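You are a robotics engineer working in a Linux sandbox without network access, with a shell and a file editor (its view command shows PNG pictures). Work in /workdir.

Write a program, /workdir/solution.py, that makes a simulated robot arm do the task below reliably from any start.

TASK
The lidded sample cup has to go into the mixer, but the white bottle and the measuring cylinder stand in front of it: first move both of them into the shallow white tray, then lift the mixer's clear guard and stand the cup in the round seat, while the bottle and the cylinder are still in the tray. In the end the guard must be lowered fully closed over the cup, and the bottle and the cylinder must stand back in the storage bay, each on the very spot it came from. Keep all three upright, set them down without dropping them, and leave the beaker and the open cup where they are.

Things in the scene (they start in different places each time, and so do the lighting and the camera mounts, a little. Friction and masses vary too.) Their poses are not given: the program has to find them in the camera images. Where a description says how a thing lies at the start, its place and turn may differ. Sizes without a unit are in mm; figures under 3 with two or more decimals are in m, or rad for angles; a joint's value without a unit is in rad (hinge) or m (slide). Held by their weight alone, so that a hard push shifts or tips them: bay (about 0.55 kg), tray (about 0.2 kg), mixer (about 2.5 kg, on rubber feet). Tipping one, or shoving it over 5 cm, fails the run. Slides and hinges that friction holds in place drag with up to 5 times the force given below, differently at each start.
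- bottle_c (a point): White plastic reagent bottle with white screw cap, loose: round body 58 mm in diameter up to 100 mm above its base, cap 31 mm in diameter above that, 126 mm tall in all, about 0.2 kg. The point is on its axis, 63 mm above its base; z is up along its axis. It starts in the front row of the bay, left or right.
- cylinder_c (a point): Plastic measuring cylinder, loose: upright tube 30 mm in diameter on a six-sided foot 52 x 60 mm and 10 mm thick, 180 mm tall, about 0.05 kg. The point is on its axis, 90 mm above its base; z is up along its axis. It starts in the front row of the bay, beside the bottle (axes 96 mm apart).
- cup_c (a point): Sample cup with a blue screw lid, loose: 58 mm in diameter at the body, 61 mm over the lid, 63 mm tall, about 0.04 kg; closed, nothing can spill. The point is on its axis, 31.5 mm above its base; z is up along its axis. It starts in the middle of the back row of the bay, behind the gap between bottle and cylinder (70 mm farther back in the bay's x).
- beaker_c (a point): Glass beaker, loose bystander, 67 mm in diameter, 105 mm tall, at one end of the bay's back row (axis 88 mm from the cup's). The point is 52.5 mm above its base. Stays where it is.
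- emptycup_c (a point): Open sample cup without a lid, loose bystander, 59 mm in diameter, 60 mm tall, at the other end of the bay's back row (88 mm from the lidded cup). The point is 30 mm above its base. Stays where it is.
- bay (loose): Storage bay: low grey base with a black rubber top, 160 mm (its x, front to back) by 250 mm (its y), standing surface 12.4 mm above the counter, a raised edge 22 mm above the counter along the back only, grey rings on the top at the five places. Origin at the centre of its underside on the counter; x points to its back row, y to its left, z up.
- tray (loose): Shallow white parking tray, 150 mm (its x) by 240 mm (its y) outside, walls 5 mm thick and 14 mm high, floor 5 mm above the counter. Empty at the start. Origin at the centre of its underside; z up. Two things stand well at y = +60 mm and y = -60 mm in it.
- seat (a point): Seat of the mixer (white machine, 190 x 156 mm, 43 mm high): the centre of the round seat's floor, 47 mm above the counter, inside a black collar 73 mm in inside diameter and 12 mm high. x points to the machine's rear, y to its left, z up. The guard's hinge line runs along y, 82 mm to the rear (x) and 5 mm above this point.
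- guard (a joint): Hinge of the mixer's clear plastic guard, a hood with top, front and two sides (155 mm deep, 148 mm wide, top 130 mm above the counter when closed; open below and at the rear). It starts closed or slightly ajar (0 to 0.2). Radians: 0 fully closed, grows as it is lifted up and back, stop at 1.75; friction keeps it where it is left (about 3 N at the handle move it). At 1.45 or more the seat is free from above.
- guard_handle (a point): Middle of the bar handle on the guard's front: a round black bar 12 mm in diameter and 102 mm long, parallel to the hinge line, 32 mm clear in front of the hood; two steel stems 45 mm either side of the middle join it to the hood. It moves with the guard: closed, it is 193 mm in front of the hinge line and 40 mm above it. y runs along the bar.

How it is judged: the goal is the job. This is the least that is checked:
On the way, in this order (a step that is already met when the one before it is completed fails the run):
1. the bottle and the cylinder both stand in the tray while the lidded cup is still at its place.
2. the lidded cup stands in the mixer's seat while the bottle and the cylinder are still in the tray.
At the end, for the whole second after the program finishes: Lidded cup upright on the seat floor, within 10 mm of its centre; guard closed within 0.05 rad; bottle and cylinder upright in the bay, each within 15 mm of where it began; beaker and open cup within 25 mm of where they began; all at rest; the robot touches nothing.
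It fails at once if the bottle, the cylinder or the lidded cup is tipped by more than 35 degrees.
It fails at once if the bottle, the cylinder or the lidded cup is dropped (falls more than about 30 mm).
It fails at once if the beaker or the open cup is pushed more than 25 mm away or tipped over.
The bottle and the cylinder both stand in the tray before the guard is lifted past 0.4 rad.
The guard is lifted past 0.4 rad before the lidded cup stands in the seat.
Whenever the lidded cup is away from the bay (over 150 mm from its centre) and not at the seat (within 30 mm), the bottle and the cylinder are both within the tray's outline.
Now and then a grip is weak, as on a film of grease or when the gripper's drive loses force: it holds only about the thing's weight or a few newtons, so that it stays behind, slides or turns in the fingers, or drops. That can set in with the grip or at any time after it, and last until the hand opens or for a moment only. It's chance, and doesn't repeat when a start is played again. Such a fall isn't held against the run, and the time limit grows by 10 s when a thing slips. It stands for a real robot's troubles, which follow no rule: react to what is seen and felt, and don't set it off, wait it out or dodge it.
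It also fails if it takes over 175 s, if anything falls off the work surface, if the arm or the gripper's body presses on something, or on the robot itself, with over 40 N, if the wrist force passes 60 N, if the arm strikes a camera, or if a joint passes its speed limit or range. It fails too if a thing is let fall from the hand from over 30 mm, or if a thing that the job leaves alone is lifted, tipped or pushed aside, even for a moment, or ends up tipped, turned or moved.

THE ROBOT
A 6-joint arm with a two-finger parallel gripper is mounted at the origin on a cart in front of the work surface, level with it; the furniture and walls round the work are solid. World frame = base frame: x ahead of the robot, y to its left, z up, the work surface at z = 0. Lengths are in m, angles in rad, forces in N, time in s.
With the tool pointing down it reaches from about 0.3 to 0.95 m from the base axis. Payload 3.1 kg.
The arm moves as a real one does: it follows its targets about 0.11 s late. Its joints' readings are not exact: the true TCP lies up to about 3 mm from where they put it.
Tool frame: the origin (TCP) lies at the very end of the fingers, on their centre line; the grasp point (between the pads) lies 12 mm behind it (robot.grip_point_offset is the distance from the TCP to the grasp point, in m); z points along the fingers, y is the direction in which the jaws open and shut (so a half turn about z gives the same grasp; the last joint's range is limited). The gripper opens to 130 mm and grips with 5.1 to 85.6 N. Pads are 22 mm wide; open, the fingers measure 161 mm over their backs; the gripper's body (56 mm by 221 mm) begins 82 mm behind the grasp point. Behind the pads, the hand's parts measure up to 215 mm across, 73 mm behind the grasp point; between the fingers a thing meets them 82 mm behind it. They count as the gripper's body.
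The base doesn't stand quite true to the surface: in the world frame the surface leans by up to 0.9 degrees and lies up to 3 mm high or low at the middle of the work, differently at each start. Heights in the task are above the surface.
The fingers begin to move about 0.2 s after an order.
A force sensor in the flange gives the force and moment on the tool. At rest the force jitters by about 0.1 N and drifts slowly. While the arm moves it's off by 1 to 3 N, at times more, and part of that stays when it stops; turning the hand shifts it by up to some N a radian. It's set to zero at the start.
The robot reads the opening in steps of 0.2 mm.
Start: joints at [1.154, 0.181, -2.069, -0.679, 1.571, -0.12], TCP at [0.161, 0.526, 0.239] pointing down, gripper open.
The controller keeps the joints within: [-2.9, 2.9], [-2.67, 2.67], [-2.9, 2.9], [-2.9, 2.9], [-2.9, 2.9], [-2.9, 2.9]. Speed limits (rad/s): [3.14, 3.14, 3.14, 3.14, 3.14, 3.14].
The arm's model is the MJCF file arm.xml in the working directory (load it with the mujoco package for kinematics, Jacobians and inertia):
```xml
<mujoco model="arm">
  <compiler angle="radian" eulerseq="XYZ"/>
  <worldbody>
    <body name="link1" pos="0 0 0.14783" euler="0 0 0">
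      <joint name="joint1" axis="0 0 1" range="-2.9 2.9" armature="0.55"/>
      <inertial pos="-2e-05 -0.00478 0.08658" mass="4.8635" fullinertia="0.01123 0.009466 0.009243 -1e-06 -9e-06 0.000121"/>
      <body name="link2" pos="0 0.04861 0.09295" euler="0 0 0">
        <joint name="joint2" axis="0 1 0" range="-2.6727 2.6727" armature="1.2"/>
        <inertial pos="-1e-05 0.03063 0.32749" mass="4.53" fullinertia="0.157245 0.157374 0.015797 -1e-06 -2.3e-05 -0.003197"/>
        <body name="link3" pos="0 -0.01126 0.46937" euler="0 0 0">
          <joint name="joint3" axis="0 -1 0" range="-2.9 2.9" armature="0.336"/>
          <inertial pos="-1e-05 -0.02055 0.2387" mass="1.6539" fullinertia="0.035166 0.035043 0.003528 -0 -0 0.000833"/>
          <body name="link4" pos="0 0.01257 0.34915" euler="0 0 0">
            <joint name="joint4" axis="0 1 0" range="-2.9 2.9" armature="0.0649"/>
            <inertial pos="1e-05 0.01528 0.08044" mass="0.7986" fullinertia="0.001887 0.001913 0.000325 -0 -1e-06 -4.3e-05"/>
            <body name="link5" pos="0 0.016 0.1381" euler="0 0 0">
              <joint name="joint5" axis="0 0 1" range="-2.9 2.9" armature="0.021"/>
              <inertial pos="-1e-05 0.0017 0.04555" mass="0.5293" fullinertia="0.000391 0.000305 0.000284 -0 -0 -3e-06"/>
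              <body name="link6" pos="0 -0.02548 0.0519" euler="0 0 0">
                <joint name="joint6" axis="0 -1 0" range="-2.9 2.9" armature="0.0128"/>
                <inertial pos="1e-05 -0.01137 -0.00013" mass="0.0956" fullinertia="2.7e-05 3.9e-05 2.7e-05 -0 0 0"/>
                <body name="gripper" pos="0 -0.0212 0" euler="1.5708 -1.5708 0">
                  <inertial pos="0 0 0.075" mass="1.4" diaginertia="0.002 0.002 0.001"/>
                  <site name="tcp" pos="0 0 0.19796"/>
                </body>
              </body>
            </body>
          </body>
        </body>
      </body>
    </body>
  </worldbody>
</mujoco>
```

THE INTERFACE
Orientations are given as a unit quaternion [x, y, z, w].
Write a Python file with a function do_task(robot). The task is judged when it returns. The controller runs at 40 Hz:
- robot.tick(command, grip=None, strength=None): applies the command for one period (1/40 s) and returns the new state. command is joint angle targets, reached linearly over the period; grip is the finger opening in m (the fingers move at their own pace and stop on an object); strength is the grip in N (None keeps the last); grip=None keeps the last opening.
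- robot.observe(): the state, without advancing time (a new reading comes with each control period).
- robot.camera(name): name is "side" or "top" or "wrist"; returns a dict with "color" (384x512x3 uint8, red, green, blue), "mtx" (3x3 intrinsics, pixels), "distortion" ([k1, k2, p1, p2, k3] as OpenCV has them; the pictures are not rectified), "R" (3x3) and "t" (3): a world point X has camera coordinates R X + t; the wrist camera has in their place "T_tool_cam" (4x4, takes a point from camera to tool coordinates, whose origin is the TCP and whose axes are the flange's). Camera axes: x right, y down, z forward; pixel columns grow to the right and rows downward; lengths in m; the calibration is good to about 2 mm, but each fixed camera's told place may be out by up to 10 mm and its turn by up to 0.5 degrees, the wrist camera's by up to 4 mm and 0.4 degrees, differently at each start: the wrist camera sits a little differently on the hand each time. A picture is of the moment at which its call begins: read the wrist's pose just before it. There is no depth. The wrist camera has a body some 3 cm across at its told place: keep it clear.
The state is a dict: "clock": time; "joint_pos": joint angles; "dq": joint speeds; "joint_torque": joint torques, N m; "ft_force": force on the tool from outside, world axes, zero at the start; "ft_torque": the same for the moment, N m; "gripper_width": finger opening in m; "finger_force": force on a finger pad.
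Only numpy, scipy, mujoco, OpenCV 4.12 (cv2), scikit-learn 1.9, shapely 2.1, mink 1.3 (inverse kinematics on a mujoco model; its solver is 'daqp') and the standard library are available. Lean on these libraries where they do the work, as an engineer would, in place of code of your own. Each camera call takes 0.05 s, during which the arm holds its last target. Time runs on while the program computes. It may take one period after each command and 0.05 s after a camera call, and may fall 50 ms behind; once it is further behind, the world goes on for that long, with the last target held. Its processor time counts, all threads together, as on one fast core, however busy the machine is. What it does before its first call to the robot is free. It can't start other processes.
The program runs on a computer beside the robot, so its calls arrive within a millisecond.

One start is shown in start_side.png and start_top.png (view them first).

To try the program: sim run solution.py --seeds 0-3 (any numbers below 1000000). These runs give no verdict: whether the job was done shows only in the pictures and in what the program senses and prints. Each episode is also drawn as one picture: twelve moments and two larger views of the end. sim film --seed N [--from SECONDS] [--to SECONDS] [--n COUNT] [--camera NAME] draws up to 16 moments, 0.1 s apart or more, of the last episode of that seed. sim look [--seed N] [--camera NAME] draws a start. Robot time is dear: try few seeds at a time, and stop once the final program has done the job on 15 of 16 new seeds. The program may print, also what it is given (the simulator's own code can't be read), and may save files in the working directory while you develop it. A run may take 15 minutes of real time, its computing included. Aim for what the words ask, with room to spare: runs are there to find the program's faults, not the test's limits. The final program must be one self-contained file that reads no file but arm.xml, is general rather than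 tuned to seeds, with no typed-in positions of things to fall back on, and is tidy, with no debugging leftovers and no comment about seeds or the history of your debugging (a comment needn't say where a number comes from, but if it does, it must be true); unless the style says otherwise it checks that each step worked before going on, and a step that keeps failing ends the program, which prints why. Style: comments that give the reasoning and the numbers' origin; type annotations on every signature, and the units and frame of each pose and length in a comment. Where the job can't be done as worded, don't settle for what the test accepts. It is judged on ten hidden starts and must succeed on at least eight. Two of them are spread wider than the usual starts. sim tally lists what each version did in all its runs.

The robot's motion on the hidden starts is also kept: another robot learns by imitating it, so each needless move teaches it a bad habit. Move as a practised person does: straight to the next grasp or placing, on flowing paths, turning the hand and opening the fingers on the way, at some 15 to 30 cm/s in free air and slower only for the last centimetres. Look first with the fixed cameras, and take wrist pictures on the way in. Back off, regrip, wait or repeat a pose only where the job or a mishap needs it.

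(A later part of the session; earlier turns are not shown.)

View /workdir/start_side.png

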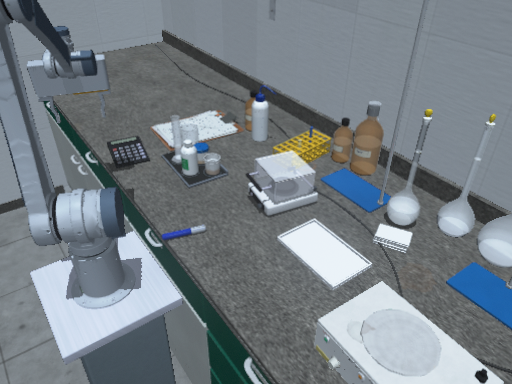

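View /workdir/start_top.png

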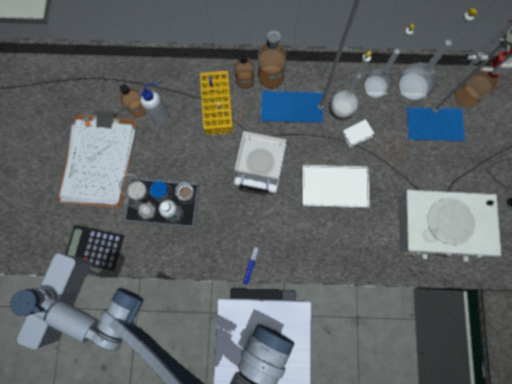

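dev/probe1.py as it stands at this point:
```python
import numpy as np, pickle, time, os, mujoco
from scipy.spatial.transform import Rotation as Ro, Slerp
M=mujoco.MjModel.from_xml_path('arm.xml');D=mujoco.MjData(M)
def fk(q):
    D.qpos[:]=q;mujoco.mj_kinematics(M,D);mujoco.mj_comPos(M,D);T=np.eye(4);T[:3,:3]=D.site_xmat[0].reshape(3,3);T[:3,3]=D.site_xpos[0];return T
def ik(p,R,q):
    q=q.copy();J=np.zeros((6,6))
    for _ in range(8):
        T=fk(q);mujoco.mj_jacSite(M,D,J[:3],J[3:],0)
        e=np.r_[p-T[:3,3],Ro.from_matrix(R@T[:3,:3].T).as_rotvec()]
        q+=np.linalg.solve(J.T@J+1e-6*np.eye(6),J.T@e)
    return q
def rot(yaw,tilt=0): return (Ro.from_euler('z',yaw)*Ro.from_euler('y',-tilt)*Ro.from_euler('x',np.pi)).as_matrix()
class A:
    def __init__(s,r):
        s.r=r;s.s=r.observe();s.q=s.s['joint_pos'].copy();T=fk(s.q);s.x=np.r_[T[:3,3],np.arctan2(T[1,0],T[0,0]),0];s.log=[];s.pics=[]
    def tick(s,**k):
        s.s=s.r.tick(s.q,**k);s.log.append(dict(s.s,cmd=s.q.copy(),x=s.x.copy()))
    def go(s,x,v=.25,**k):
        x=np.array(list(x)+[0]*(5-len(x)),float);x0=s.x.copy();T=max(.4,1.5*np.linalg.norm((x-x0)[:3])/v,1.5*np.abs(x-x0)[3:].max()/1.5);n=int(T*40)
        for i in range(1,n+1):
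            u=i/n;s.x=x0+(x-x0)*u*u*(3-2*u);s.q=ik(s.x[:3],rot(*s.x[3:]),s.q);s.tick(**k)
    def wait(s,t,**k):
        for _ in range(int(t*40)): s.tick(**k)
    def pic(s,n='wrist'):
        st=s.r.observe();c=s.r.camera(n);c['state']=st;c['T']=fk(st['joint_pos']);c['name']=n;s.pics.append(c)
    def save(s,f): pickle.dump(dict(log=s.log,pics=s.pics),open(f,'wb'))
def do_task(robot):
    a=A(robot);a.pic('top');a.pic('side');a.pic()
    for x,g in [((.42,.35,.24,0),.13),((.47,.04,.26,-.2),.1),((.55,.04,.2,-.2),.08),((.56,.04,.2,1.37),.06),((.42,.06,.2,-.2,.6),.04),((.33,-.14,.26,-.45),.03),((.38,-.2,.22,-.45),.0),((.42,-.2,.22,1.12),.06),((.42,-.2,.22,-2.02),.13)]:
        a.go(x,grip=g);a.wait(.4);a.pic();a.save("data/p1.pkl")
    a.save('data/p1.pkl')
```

```bash
cd /workdir; cat > dev/part1.py <<'E'
"""Put the lidded cup into the mixer, parking the bottle and the cylinder in the tray meanwhile.

Units are m, rad, N and s throughout. "World" is the arm's base frame, "tool" the TCP frame; a
fixture's or vessel's own frame is the one the task describes, with its origin on the counter
(fixtures; for the mixer, straight below the seat) or at the centre of its base (vessels).

Seeing: one estimate (Scene) holds the poses of all things, the counter's lean and the errors of
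the camera mounts. The top camera starts it; each wrist picture refines it by fitting the
outlines of the known shapes to the edges in the picture.
Moving: each move is the cheapest of a family of smooth curves that clears everything. Vessels
travel low, round the front of the fixtures, so that a weak grip costs only a short fall.
"""
from __future__ import annotations

from dataclasses import dataclass, field
from itertools import product
from typing import Any, Callable, Iterable, Optional, Sequence

import cv2
import mink
import mujoco
import numpy as np
from scipy.interpolate import BSpline
from scipy.ndimage import gaussian_filter1d

Array = np.ndarray
cv2.setNumThreads(1)  # processor time is counted over all threads


class Failure(Exception):
    """A step that cannot be completed; the text says why."""


# --------------------------------------------------------------------------------------------
# Known geometry. From the task's description unless marked "seen": those were measured in
# wrist pictures.
# --------------------------------------------------------------------------------------------
BAY_TOP, TRAY_FLOOR, SEAT_FLOOR = 0.0124, 0.005, 0.047  # standing heights above the counter, m
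FRONT_ROW, BACK_ROW = -0.035, 0.035  # bay x of the rows, 70 mm apart, m
FRONT_Y, BACK_Y, TRAY_Y = 0.048, 0.088, 0.060  # |y| of the places, bay or tray frame, m
HINGE = np.array([0.082, 0.0, SEAT_FLOOR + 0.005])  # mixer frame, m
HANDLE = np.array([-0.193, 0.0, 0.040])  # guard frame (origin on the hinge line), m
FIXTURES = ("bay", "tray", "mixer")
VESSELS = ("cylinder", "bottle", "cup")


def rigid(turn: Sequence[float] = (0, 0, 0), shift: Sequence[float] = (0, 0, 0)) -> Array:
    """4x4 transform from a rotation vector (rad) and a translation (m), both in the parent frame."""
    pose = np.eye(4)
    pose[:3, :3] = cv2.Rodrigues(np.array(turn, float))[0]
    pose[:3, 3] = shift
    return pose


def apply(pose: Array, points: Array) -> Array:
    """Points (..., 3; m) taken from a frame to its parent by the 4x4 pose."""
    return points @ pose[:3, :3].T + pose[:3, 3]


def box(xs: Sequence[float], ys: Sequence[float], zs: Sequence[float]) -> Array:
    """Corners of a box (or of a flat rectangle, given one z), m."""
    return np.array(list(product(xs, ys, zs)), float)


def rings(*levels: tuple[float, float], at: tuple[float, float] = (0.0, 0.0)) -> Array:
    """Vertices of an upright round body from its (radius, height) levels, axis at `at`, m."""
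    turn = np.linspace(0, 2 * np.pi, 48, endpoint=False)
    return np.vstack([np.c_[at[0] + r * np.cos(turn), at[1] + r * np.sin(turn), np.full(48, z)]
                      for r, z in levels])


@dataclass(frozen=True)
class Shape:
    """A convex part of a thing, and how its outline shows in a picture."""
    name: str
    body: str
    vertices: Array  # body frame, m
    look: str = ""  # inside is "bright", "dark", "blue" or "either"; a thin bright "line"; or unused
    contrast: float = 0.15  # relative step in brightness that counts as a clear edge
    hides: bool = True  # whether outlines behind it are lost


BAR = rings((0.006, -0.051), (0.006, 0.051))[:, [0, 2, 1]] + HANDLE
SHAPES = (
    Shape("rubber", "bay", box((-0.077, 0.077), (-0.122, 0.122), (BAY_TOP,)), "dark", 0.3, False),
    Shape("back edge", "bay", box((0.072, 0.082), (-0.125, 0.125), (0.012, 0.022))),
    Shape("left bystander", "bay", rings((0.034, 0.012), (0.038, 0.118), at=(BACK_ROW, BACK_Y))),
    Shape("right bystander", "bay", rings((0.034, 0.012), (0.038, 0.118), at=(BACK_ROW, -BACK_Y))),
    Shape("tray", "tray", box((-0.075, 0.075), (-0.12, 0.12), (0.0, 0.014)), "bright", 0.25, False),
    Shape("housing", "mixer", box((-0.1, 0.09), (-0.078, 0.078), (0.01, 0.043)), "", 0.25, False),
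    Shape("seat", "mixer", rings((0.047, 0.047)), "dark", 0.05, False),
    Shape("hood", "guard", box((-0.155, 0.0), (-0.074, 0.074), (0.0, 0.078)), "bright", 0.2, False),
    Shape("bar", "guard", BAR, "dark", 0.4),
    Shape("lid", "cup", rings((0.0305, 0.052), (0.0305, 0.063)), "blue", 0.25),
    Shape("cup", "cup", rings((0.026, 0.0), (0.029, 0.05))),
    Shape("flank", "bottle", rings((0.029, 0.003), (0.029, 0.085), (0.015, 0.125)), "either", 0.25),
    Shape("cap", "bottle", rings((0.0155, 0.126)), "either", 0.08, False),
    Shape("rim", "cylinder", rings((0.016, 0.18)), "line", 0.08, False),
    Shape("tube", "cylinder", rings((0.015, 0.01), (0.016, 0.178))),
    Shape("foot", "cylinder", rings((0.03, 0.0), (0.03, 0.01))),
)


# --------------------------------------------------------------------------------------------
# Seeing
# --------------------------------------------------------------------------------------------
class Picture:
    """One camera picture with what is known of the camera's pose when it was taken."""

    def __init__(self, shot: dict, tool: Optional[Array] = None, opening: float = 0.0) -> None:
        """`tool`: 4x4 tool pose in the world (m), for the wrist camera; `opening` of the fingers, m."""
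        self.color = shot["color"]
        self.matrix, self.distortion = np.array(shot["mtx"]), np.array(shot["distortion"], float)
        self.tool, self.opening = tool, opening
        if tool is None:
            self.camera = "top"
            to_camera = np.eye(4)
            to_camera[:3, :3], to_camera[:3, 3] = shot["R"], shot["t"]
            self.told = np.linalg.inv(to_camera)  # camera pose in the world, m
        else:
            self.camera = "wrist"
            self.told = np.array(shot["T_tool_cam"])  # camera pose in the tool frame, m
        red, green, blue = cv2.split(cv2.GaussianBlur(self.color.astype(np.float32), (0, 0), 0.7))
        self.grey = (red + green + blue) / 3
        self.blue = (blue - red) / (blue + red + 20)  # a ratio, so that shadows hardly change it

    def pixels(self, points: Array) -> Array:
        """Pixels (..., 2) of points (..., 3) in the camera frame, m."""
        flat = points[..., :2] / np.maximum(points[..., 2:], 0.02)
        # Capped beyond the picture's corners, where the radial polynomial would fold back.
        r2 = np.minimum((flat ** 2).sum(-1, keepdims=True), 1.5)
        k1, k2, _, _, k3 = self.distortion
        flat = flat * (1 + r2 * (k1 + r2 * (k2 + r2 * k3)))
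        return flat * np.diag(self.matrix)[:2] + self.matrix[:2, 2]

    def hand_outlines(self) -> list[Array]:
        """Pixel polygons that cover the gripper, with room for the error of the camera mount."""
        if self.tool is None:
            return []
        parts = [box((-0.03, 0.031), (-0.11, 0.11), (-0.1, -0.085))]  # tool frame, m
        for side in (-1, 1):
            inner = self.opening / 2 - 0.003
            parts.append(np.vstack([
                box((-0.014, 0.014), (side * inner, side * (inner + 0.015)), (0.003,)),
                box((-0.016, 0.016), (side * inner, side * (inner + 0.032)), (-0.085,))]))
        to_camera = np.linalg.inv(self.told)
        return [cv2.convexHull(self.pixels(apply(to_camera, p)).astype(np.float32))[:, 0] for p in parts]


def sample(image: Array, pixels: Array) -> Array:
    """Interpolated values of a one-channel image at pixels (n, ..., 2)."""
    grid = pixels.reshape(len(pixels), -1, 2).astype(np.float32)
    values = cv2.remap(image, grid, None, cv2.INTER_LINEAR, borderMode=cv2.BORDER_REPLICATE)
    return values.reshape(pixels.shape[:-1])


@dataclass
class Outline:
    """The visible points of one shape's outline in one picture."""
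    shape: Shape
    points: Array  # (n, 3), body frame, m
    normals: Array  # (n, 2), unit vectors in the picture, pointing outwards

    def strength(self, picture: Picture, pixels: Array, gap: float) -> Array:
        """How clearly the edge shows at pixels (n, k, 2), looking `gap` pixels either side; 1 is clear."""
        look = self.shape.look
        image = picture.blue if look == "blue" else picture.grey
        step = self.normals[:, None] * gap * (2 if look == "line" else 1)
        inside, outside = sample(image, pixels - step), sample(image, pixels + step)
        if look == "line":
            rise = sample(image, pixels) - (inside + outside) / 2 - np.abs(inside - outside) / 4
        elif look == "either":
            rise = np.abs(inside - outside)
        else:
            rise = outside - inside if look == "dark" else inside - outside
        if look != "blue":
            rise = rise / ((inside + outside).mean(1, keepdims=True) / 2 + 10)
        return rise / self.shape.contrast


class Scene:
    """Gaussian estimate of everything unknown, updated by an iterated Kalman filter."""

    # Standard deviations before any picture (m, rad). The task's "up to" figures are taken as
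    # about 1.5 sigma.
    PRIOR = {
        "wrist": [0.0045] * 3 + [0.0027] * 3,  # mount error: turn, shift (camera frame)
        "top": [0.006] * 3 + [0.007] * 3,
        "shot": [0.001] * 3 + [0.0006] * 3,  # the arm's own error, drawn anew for each picture
        "counter": [0.003, 0.01, 0.01],  # world height at the middle of the work, slopes in x and y
        "bay": [0.03, 0.03, 0.2, 0.001],  # world x, y, yaw, and height above the counter's plane
        "tray": [0.03, 0.03, 0.2, 0.001],
        "mixer": [0.03, 0.03, 0.2, 0.001],
        "guard": [0.08],  # hinge angle
        "cylinder": [0.0] * 4,  # standing: world x, y, height of its base above the counter, 0;
        "bottle": [0.0] * 4,  # held: x, y, z of its base in the tool frame, turn about tool y
        "cup": [0.0] * 4,
    }

    def __init__(self) -> None:
        ends = np.cumsum([len(v) for v in self.PRIOR.values()])
        self.slot = {k: np.arange(e - len(v), e) for (k, v), e in zip(self.PRIOR.items(), ends)}
        self.mean = np.zeros(ends[-1])
        self.cov = np.diag(np.concatenate(list(self.PRIOR.values())) ** 2 + 1e-12)
        self.middle = np.zeros(2)  # world x, y of the middle of the work, m
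        self.held: Optional[str] = None

    def __getitem__(self, name: str) -> Array:
        return self.mean[self.slot[name]]

    def reset(self, name: str, value: Sequence[float], sigma: Sequence[float]) -> None:
        """Forget what was known of `name` and start from value +- sigma (as laid out in PRIOR)."""
        slot = self.slot[name]
        self.mean[slot] = value
        self.cov[slot, :] = self.cov[:, slot] = 0
        self.cov[slot, slot] = np.square(sigma) + 1e-12

    def loosen(self, name: str, sigma: Sequence[float]) -> None:
        """Allow for `name` having changed by about sigma (as laid out in PRIOR)."""
        slot = self.slot[name]
        self.cov[slot, slot] += np.square(sigma)

    def stand_in_bay(self, vessel: str, x: float, y: float) -> None:
        """Put a vessel at (x, y) in the bay's frame (m), tied to the bay's estimate."""
        slot, bay = self.slot[vessel], self.slot["bay"]
        place = apply(self.pose("bay"), np.array([x, y, BAY_TOP]))
        arm = place[:2] - self["bay"][:2]
        link = np.eye(len(self.mean))
        link[slot] = 0
        link[np.ix_(slot[:3], bay)] = [[1, 0, -arm[1], 0], [0, 1, arm[0], 0], [0, 0, 0, 1]]
        self.cov = link @ self.cov @ link.T
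        self.mean[slot] = [*place[:2], BAY_TOP + self["bay"][3], 0]
        self.loosen(vessel, [0.002, 0.002, 1e-4, 1e-6])

    def on_counter(self, x: float, y: float, height: float, state: Optional[Array] = None) -> Array:
        """4x4 world pose of a frame square to the counter, `height` above it at world (x, y), m."""
        level, slope_x, slope_y = (self.mean if state is None else state)[self.slot["counter"]]
        z = level + slope_x * (x - self.middle[0]) + slope_y * (y - self.middle[1])
        return rigid((slope_y, -slope_x, 0), (x, y, z + height))

    def pose(self, body: str, state: Optional[Array] = None) -> Array:
        """4x4 pose of a body in the world (of the held vessel: in the tool frame), m."""
        state = self.mean if state is None else state
        own = state[self.slot[body]]
        if body == "guard":
            return self.pose("mixer", state) @ rigid((0, own[0], 0), HINGE)
        if body == self.held:
            return rigid((0, np.pi + own[3], 0), own[:3])
        if body in VESSELS:
            return self.on_counter(*own[:3], state)
        return self.on_counter(own[0], own[1], own[3], state) @ rigid((0, 0, own[2]))

    def view(self, picture: Picture, body: Optional[str], state: Array) -> Array:
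        """4x4 transform from a body's frame (None: the world) to the camera's, m."""
        error = state[self.slot[picture.camera]]
        camera = picture.told @ rigid(error[:3], error[3:])
        if picture.tool is not None and (body is None or body != self.held):
            error = state[self.slot["shot"]]
            camera = picture.tool @ camera @ rigid(error[:3], error[3:])
        to_camera = np.linalg.inv(camera)
        return to_camera if body is None else to_camera @ self.pose(body, state)

    def outlines(self, picture: Picture, bodies: Iterable[str], state: Array) -> list[Outline]:
        """The outlines of the bodies' shapes, without the parts that something else covers."""
        views = {b: self.view(picture, b, state) for b in (*FIXTURES, "guard", *VESSELS)}
        world = np.linalg.inv(self.view(picture, None, state))
        rows, columns = picture.grey.shape
        hulls, covers = [], [(None, np.inf, polygon) for polygon in picture.hand_outlines()]
        for shape in SHAPES:
            seen = apply(views[shape.body], shape.vertices)
            pixels = picture.pixels(seen).astype(np.float32)
            order = cv2.convexHull(pixels, returnPoints=False)[:, 0]
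            if shape.hides:
                covers.append((shape.body if shape.look or shape.body != "bay" else None,
                               apply(world, seen)[:, 2].max(), pixels[order]))
            if shape.look and shape.body in bodies:
                hulls.append((shape, np.r_[order, order[0]], pixels))
        # Which body covers each pixel, and up to what height; the tallest is painted last.
        covers.sort(key=lambda cover: cover[1])
        painted = np.zeros((rows, columns), np.uint8)
        for label, (_, _, polygon) in enumerate(covers, 1):
            corners = np.clip(polygon, -4000, 4000).round().astype(np.int32)
            cv2.fillConvexPoly(painted, corners, label)
        painted = cv2.dilate(painted, np.ones((5, 5) if picture.camera == "wrist" else (3, 3)))
        tops = np.array([-np.inf] + [top for _, top, _ in covers])
        found = []
        for shape, order, pixels in hulls:
            along = np.r_[0, np.cumsum(np.linalg.norm(np.diff(pixels[order], axis=0), axis=1))]
            at = (np.arange(64) + 0.5) / 64 * along[-1]
            points, ahead = (np.stack([np.interp(s, along, c) for c in shape.vertices[order].T], 1)
                             for s in (at, at + 0.1))
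            seen = apply(views[shape.body], points)
            here = picture.pixels(seen)
            tangent = picture.pixels(apply(views[shape.body], ahead)) - here
            normals = tangent[:, ::-1] * [1, -1] / (np.linalg.norm(tangent, axis=1)[:, None] + 1e-9)
            keep = (here > 5).all(1) & (here < [columns - 6, rows - 6]).all(1) & (seen[:, 2] > 0.05)
            cell = np.clip(here.round().astype(int), 0, [columns - 1, rows - 1])
            label = painted[cell[:, 1], cell[:, 0]]
            own = np.array([False] + [body == shape.body and shape.name != "hood" for body, _, _ in covers])
            keep &= own[label] | (tops[label] < apply(world, seen)[:, 2])
            if keep.sum() >= 8:
                found.append(Outline(shape, points[keep], normals[keep]))
        return found

    def depends_on(self, picture: Picture, body: str) -> Array:
        """Indices of the state that move a body in the picture."""
        names = [picture.camera, body]
        if body != self.held:
            names += ["counter"] + ["shot"] * (picture.camera == "wrist") + ["mixer"] * (body == "guard")
        return np.concatenate([self.slot[name] for name in names])

    def search(self, picture: Picture, bodies: Sequence[str], free: Array, offsets: Array) -> Array:
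        """The state at which the outlines match best, trying `offsets` (k, len(free); m, rad) of the
        state's `free` entries. What is correlated with those entries moves along with them."""
        gain = self.cov[:, free] @ np.linalg.inv(self.cov[np.ix_(free, free)])
        size = np.abs(offsets).max(0) / 2
        score = np.zeros(len(offsets))
        for outline in self.outlines(picture, bodies, self.mean):
            here, *moved = (picture.pixels(apply(self.view(picture, outline.shape.body, s), outline.points))
                            for s in (self.mean, *(self.mean + (gain * size).T)))
            rates = (np.stack(moved, 1) - here[:, None]) / size[:, None]
            score += np.clip(outline.strength(picture, here[:, None] + offsets @ rates, 1.5), 0, 1.5).sum(0)
        return self.mean + gain @ offsets[score.argmax()]

    def fit(self, picture: Picture, bodies: Sequence[str], start: Optional[Array] = None,
            windows: Sequence[float] = (5, 3, 2)) -> Fit:
        """Fit the bodies' outlines to the picture, from `start`, seeking edges within `windows` pixels."""
        self.reset("shot", np.zeros(6), self.PRIOR["shot"])
        state = (self.mean if start is None else start).copy()
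        prior = np.linalg.inv(self.cov)
        outlines = self.outlines(picture, bodies, state)
        rates = []  # per outline: pixels along the normal per unit of each entry of the state
        for outline in outlines:
            used = self.depends_on(picture, outline.shape.body)
            views = np.array([self.view(picture, outline.shape.body, s)
                              for s in (state, *(state + 1e-5 * np.eye(len(state))[used]))])
            pixels = picture.pixels(outline.points @ views[:, :3, :3].transpose(0, 2, 1) + views[:, None, :3, 3])
            rates.append(np.zeros((len(outline.points), len(state))))
            rates[-1][:, used] = ((pixels[1:] - pixels[0]) * outline.normals).sum(-1).T / 1e-5
        information, matched = prior, {}
        for window in windows:
            steps = np.arange(-window - 0.5, window + 0.6, 0.5)
            information, pull = prior.copy(), prior @ (self.mean - state)
            for outline, rate in zip(outlines, rates):
                here = picture.pixels(apply(self.view(picture, outline.shape.body, state), outline.points))
                strength = outline.strength(picture, here[:, None] + outline.normals[:, None] * steps[:, None], 1.0)
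                inner = strength[:, 1:-1]
                peaks = (inner >= strength[:, :-2]) & (inner > strength[:, 2:])
                merit = peaks * np.minimum(inner, 2) * np.exp(-0.5 * (steps[1:-1] / window) ** 2)
                best = merit.argmax(1) + 1
                left, peak, right = (strength[np.arange(len(best)), best + k] for k in (-1, 0, 1))
                miss = steps[best] + 0.25 * np.clip((right - left) / (2 * peak - left - right + 1e-6), -1, 1)
                clear = (merit.max(1) > 0) & (peak > 0.5)
                # Neighbouring points share their errors, hence a sigma as wide as 2 pixels.
                weight = clear * np.minimum(peak, 1) / (1 + (miss / (0.4 * window)) ** 2) / 2.0 ** 2
                information += rate.T @ (rate * weight[:, None])
                pull += rate.T @ (weight * miss)
                matched[outline.shape.name] = (int((clear & (np.abs(miss) < 1.2)).sum()), len(miss))
            state = state + np.linalg.solve(information, pull)
        return Fit(state, np.linalg.inv(information), matched)

    def accept(self, fit: Fit) -> None:
        """Take a fit's result as the new estimate."""
        self.mean, self.cov = fit.state, (fit.cov + fit.cov.T) / 2


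@dataclass
class Fit:
    """Result of fitting outlines to one picture."""
    state: Array
    cov: Array
    matched: dict[str, tuple[int, int]]  # per shape: points that lie on an edge, points in view

    def share(self, *shapes: str) -> float:
        """Share of the shapes' visible points that lie on an edge (of all shapes, if none is named)."""
        counts = [count for name, count in self.matched.items() if name in shapes or not shapes]
        return sum(c[0] for c in counts) / max(sum(c[1] for c in counts), 20)


def grid(*axes: tuple[float, float]) -> Array:
    """All combinations of offsets from -reach to +reach, for (reach, step) on each axis."""
    ticks = [np.arange(-round(reach / step), round(reach / step) + 1) * step for reach, step in axes]
    return np.stack(np.meshgrid(*ticks, indexing="ij"), -1).reshape(-1, len(axes))


PLAN_CELL = 0.004  # cell of the plan view, about one pixel of the top camera, m
PLAN_X = np.arange(0.2, 0.95, PLAN_CELL)  # the counter within the arm's reach, world, m
PLAN_Y = np.arange(-0.72, 0.72, PLAN_CELL)


def plan_view(scene: Scene, picture: Picture, image: Array, height: float) -> Array:
    """A channel of the top picture resampled on the level plane at `height` (m); rows run along x."""
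    points = np.stack([*np.meshgrid(PLAN_X, PLAN_Y, indexing="ij"), np.full((len(PLAN_X), len(PLAN_Y)), height)], -1)
    return sample(image, picture.pixels(apply(scene.view(picture, None, scene.mean), points)))


def find_bright_rectangle(plan: Array, depth: float, width: float) -> tuple[float, Array]:
    """Score and world (x, y, yaw) of the depth x width (m) patch that best outshines its surroundings
    on all four sides, which the larger white things on the counter cannot do."""
    rows, columns = round(depth / PLAN_CELL), round(width / PLAN_CELL)
    best = (-np.inf, np.zeros(3))
    for degrees in range(-42, 43, 6):
        warp = cv2.getRotationMatrix2D((plan.shape[1] / 2, plan.shape[0] / 2), -degrees, 1)
        warp[1, 2] += 50
        turned = cv2.warpAffine(plan, warp, (plan.shape[1], plan.shape[0] + 100), borderMode=cv2.BORDER_REPLICATE)
        steps = []
        for axis, half, strip in ((0, rows // 2, (columns - 4, 3)), (1, columns // 2, (3, rows - 4))):
            mean = cv2.blur(turned, strip)
            steps += [np.roll(mean, s * (half - 3), axis) - np.roll(mean, s * (half + 3), axis) for s in (-1, 1)]
        score = np.min(steps, 0) + 0.25 * np.mean(steps, 0)
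        _, top, _, cell = cv2.minMaxLoc(score)
        if top > best[0]:
            column, row = cv2.invertAffineTransform(warp) @ [*cell, 1]
            best = (top, np.array([PLAN_X[0] + row * PLAN_CELL, PLAN_Y[0] + column * PLAN_CELL, np.radians(degrees)]))
    return best


def find_bay(scene: Scene, picture: Picture) -> tuple[float, Array]:
    """Score and world (x, y, yaw; m, rad) of the bay: a lid-sized blue disc on a black rectangle."""
    blue = plan_view(scene, picture, picture.blue, BAY_TOP + 0.063)
    discs = cv2.blur(blue, (11, 11)) - 1.5 * cv2.blur(blue, (27, 27))
    to_camera = scene.view(picture, None, scene.mean)
    across, along = np.linspace(-0.11, 0.11, 23), np.linspace(-0.068, 0.0, 7)
    inside, outside = (np.vstack([box((-0.08 - out,), across, (BAY_TOP,)),
                                  box(along, (-0.125 - out, 0.125 + out), (BAY_TOP,))]) for out in (-0.011, 0.007))
    yaws = np.radians(np.arange(-70, 70, 1.5))
    turns = np.array([rigid((0, 0, yaw))[:3, :3].T for yaw in yaws])
    best = (-np.inf, np.zeros(3))
    for _ in range(4):
        _, blueness, _, (column, row) = cv2.minMaxLoc(discs)
        cv2.circle(discs, (column, row), 15, -1.0, -1)
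        centres = [PLAN_X[row], PLAN_Y[column], 0] - BACK_ROW * turns[:, :1]
        dark, light = (np.log(sample(picture.grey, picture.pixels(apply(to_camera, p @ turns + centres))) + 5)
                       for p in (inside, outside))
        score = np.clip(light - dark, -0.3, 0.8).mean(1) * max(blueness, 0)
        if score.max() > best[0]:
            best = (score.max(), np.array([*centres[score.argmax(), 0, :2], yaws[score.argmax()]]))
    return best


def stock_bay(scene: Scene, bottle_side: int) -> None:
    """Stand the three vessels at their places in the bay; the bottle on the left (+1) or right (-1)."""
    scene.stand_in_bay("bottle", FRONT_ROW, bottle_side * FRONT_Y)
    scene.stand_in_bay("cylinder", FRONT_ROW, -bottle_side * FRONT_Y)
    scene.stand_in_bay("cup", BACK_ROW, 0.0)


def survey(scene: Scene, picture: Picture) -> int:
    """Start the estimate from the top picture. Returns the bottle's side of the bay (+1: left)."""
    brightness = np.log(picture.grey + 5)
    found = {"bay": find_bay(scene, picture),
             "tray": find_bright_rectangle(plan_view(scene, picture, brightness, 0.014), 0.15, 0.24),
             # Housing and hood together, as they show on a plane at the hood's mid height.
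             "mixer": find_bright_rectangle(plan_view(scene, picture, brightness, 0.09), 0.195, 0.16)}
    for name, (score, place) in found.items():
        if score < (0.03 if name == "bay" else 0.15):
            raise Failure(f"the top camera does not show the {name}")
        scene.reset(name, [*place, 0], Scene.PRIOR[name])
    scene.middle = np.mean([place[:2] for _, place in found.values()], 0)
    scene.reset("guard", [0.1], Scene.PRIOR["guard"])
    # The bottle's shoulder is opaque white; at that height the other place shows only clear tube.
    to_camera = scene.view(picture, "bay", scene.mean)
    shoulders = [rings((0.01, 0.115), (0.02, 0.11), at=(FRONT_ROW, side * FRONT_Y)) for side in (1, -1)]
    left, right = (sample(picture.grey, picture.pixels(apply(to_camera, s))).mean() for s in shoulders)
    side = 1 if left > right else -1
    stock_bay(scene, side)
    for bodies in (("bay", "cup"), ("tray",), ("mixer", "guard")):
        start = scene.search(picture, bodies, scene.slot[bodies[0]][:3],
                             grid((0.016, 0.004), (0.012, 0.004), (0.09, 0.03)))
        scene.accept(scene.fit(picture, bodies, start, (2, 1.5, 1.5)))
    # A pixel is 3.5 mm here and the picture is soft, so the fit is less sure than it reckons.
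    for name in FIXTURES:
        scene.loosen(name, [0.003, 0.003, 0.015, 0])
    scene.loosen("guard", [0.05])
    stock_bay(scene, side)
    return side
E
cat > dev/viz.py <<'E'
import cv2,numpy as np
def overlay(S,sc,pic,bodies,state=None,s=2):
    state=sc.mean if state is None else state
    im=cv2.resize((255*(pic.color[...,::-1]/255.)**.7).astype('u1'),None,fx=s,fy=s,interpolation=cv2.INTER_CUBIC)
    for o in sc.outlines(pic,bodies,state):
        px=pic.pixels(S.apply(sc.view(pic,o.shape.body,state),o.points))
        for p in px: cv2.circle(im,tuple(((p+.5)*s-.5).round().astype(int).tolist()),1,(0,0,255),-1)
    return im
def mont(ims,n):
    while len(ims)%n: ims.append(0*ims[0])
    return np.vstack([np.hstack(ims[i:i+n]) for i in range(0,len(ims),n)])
E
cat > dev/t1.py <<'E'
import sys;sys.path.insert(0,'dev')
import part1 as S,pickle,time,numpy as np,cv2
from viz import *
np.set_printoptions(precision=4,suppress=True,linewidth=200)
P=pickle.load(open('data/p1.pkl','rb'))['pics']
sc=S.Scene();t=time.process_time();top=S.Picture(P[0]);side=S.survey(sc,top);print(time.process_time()-t,side)
ALL=('bay','tray','mixer','guard','cup','bottle','cylinder')
ims=[overlay(S,sc,top,ALL,s=4)[300:1068,600:1624]]
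for k in sc.slot: print(k,sc[k])
for i,b in [(3,('tray',)),(4,('mixer','guard')),(5,('mixer','guard')),(6,('mixer','guard')),(7,('mixer','guard'))]+[(i,('bay','cup','bottle','cylinder')) for i in (8,9,10,11)]:
    t=time.process_time();p=S.Picture(P[i],P[i]['T'],P[i]['state']['gripper_width'])
    st=sc.search(p,b,sc.slot[b[0]][:2],S.grid((.03,.0025),(.03,.0025)))
    f=sc.fit(p,b,st);sc.accept(f);print(i,round(time.process_time()-t,3),f.matched,sc[b[0]],sc['wrist'],sc['counter'],sc['guard'],sc['shot'])
    ims.append(overlay(S,sc,p,ALL))
for k in sc.slot: print(k,sc[k],np.sqrt(np.diag(sc.cov))[sc.slot[k]])
for v in S.VESSELS: print(v,(np.linalg.inv(sc.pose('bay'))@sc.pose(v))[:3,3])
cv2.imwrite('m0.png',mont([i[:600] for i in ims[:6]],2));cv2.imwrite('m1.png',mont([i[:600] for i in ims[6:]],2))
E
OMP_NUM_THREADS=1 python dev/t1.py
```

View /workdir/m0.png

View /workdir/m1.png

```text
0.08306430100000006 1
wrist [0. 0. 0. 0. 0. 0.]
top [-0.0015  0.0007 -0.0001 -0.0001  0.0003  0.0012]
shot [0. 0. 0. 0. 0. 0.]
counter [0.0002 0.0028 0.0024]
bay [ 0.4395 -0.2144 -0.4645 -0.0001]
tray [0.481  0.3415 0.0846 0.    ]
mixer [ 0.574   0.0164 -0.2103  0.0001]
guard [0.0578]
cylinder [ 0.3867 -0.2417  0.0123  0.    ]
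bottle [ 0.4297 -0.1558  0.0123  0.    ]
cup [ 0.4708 -0.2301  0.0123  0.    ]
3 0.009 {'tray': (63, 64)} [0.4753 0.3409 0.1017 0.0002] [ 0.0005 -0.      0.0007 -0.     -0.0007  0.0011] [0.0017 0.0019 0.0074] [0.0581] [ 0.     -0.      0.     -0.     -0.      0.0001]
4 0.017 {'seat': (26, 64), 'hood': (9, 42), 'bar': (56, 64)} [ 0.5676  0.0156 -0.2048  0.0001] [ 0.0007 -0.0011  0.0005 -0.0001 -0.0007  0.0017] [0.0023 0.0007 0.003 ] [0.1001] [ 0.     -0.0001 -0.     -0.     -0.      0.    ]
5 0.012 {'seat': (32, 64), 'hood': (2, 42)} [ 0.5691  0.0139 -0.2063  0.0003] [ 0.0023 -0.0011  0.0019 -0.0001 -0.0009  0.0027] [ 0.0035  0.003  -0.0033] [0.0995] [-0.0003 -0.0003 -0.     -0.0003  0.0003  0.0002]
6 0.014 {'seat': (20, 45), 'hood': (21, 32), 'bar': (23, 33)} [ 0.5667  0.02   -0.2031  0.0003] [-0.0003 -0.0046  0.0015 -0.0041  0.0018  0.0033] [ 0.0035  0.0035 -0.0027] [0.1041] [-0.0002 -0.      0.     -0.      0.0002  0.0001]
7 0.015 {'seat': (21, 64), 'hood': (25, 58), 'bar': (15, 18)} [ 0.5674  0.02   -0.2046  0.0004] [-0.001  -0.0038  0.0008 -0.0039  0.0014  0.003 ] [ 0.0048  0.0014 -0.007 ] [0.0919] [-0.0002  0.0007  0.0001  0.0008  0.0001 -0.    ]
8 0.02 {'rubber': (6, 32), 'lid': (37, 37), 'flank': (61, 64), 'cap': (48, 64), 'rim': (18, 64)} [ 0.4364 -0.2074 -0.4592 -0.0008] [-0.0014 -0.0049  0.0013 -0.0035  0.0013  0.0024] [ 0.0036  0.0103 -0.0023] [0.0996] [-0.0001  0.      0.      0.0001  0.0001 -0.0002]
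9 0.021 {'rubber': (5, 17), 'lid': (57, 57), 'flank': (50, 64), 'cap': (45, 64), 'rim': (14, 64)} [ 0.4362 -0.2082 -0.453  -0.001 ] [-0.0014 -0.0053  0.0031 -0.0035  0.0015  0.0023] [ 0.0033  0.0103 -0.0008] [0.0997] [ 0.0003 -0.0003  0.0002 -0.0004 -0.0002 -0.0001]
10 0.017 {'rubber': (11, 17), 'lid': (48, 51), 'flank': (44, 64), 'cap': (32, 64)} [ 0.4374 -0.2126 -0.4526 -0.0008] [-0.0011 -0.0065  0.0054 -0.0013 -0.0005  0.0019] [ 0.0036  0.0109 -0.0012] [0.0995] [ 0.0015 -0.0002  0.0001 -0.0002 -0.0017 -0.0006]
11 0.017 {'rubber': (13, 23), 'lid': (59, 60), 'flank': (32, 37), 'rim': (27, 64)} [ 0.4394 -0.2133 -0.4416 -0.001 ] [ 0.0002 -0.0061  0.0023 -0.0005 -0.0009  0.0017] [ 0.0034  0.0137 -0.0008] [0.1003] [ 0.0003  0.001   0.0001  0.0011 -0.0002 -0.0002]
wrist [ 0.0002 -0.0061  0.0023 -0.0005 -0.0009  0.0017] [0.0022 0.0023 0.0036 0.0008 0.0008 0.0013]
top [-0.0026 -0.0004 -0.0043 -0.0008  0.0011 -0.0004] [0.0039 0.0038 0.0046 0.0053 0.0054 0.0054]
shot [ 0.0003  0.001   0.0001  0.0011 -0.0002 -0.0002] [0.001  0.0009 0.001  0.0005 0.0005 0.0006]
counter [ 0.0034  0.0137 -0.0008] [0.0013 0.0034 0.0026]
bay [ 0.4394 -0.2133 -0.4416 -0.001 ] [0.0007 0.0008 0.0079 0.0009]
tray [0.4753 0.344  0.0989 0.0003] [0.0009 0.001  0.0061 0.0009]
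mixer [ 0.5707  0.0188 -0.2034  0.001 ] [0.0006 0.0005 0.0058 0.0008]
guard [0.1003] [0.0058]
cylinder [ 0.3849 -0.2405  0.0114  0.    ] [0.0008 0.0006 0.0009 0.    ]
bottle [ 0.4264 -0.1515  0.0114  0.    ] [0.0006 0.0005 0.0009 0.    ]
cup [ 0.4682 -0.2258  0.0114  0.    ] [0.0005 0.0005 0.0009 0.    ]
cylinder [-0.0375 -0.0478  0.0124]
bottle [-0.038   0.0503  0.0124]
cup [0.0315 0.001  0.0124]
```

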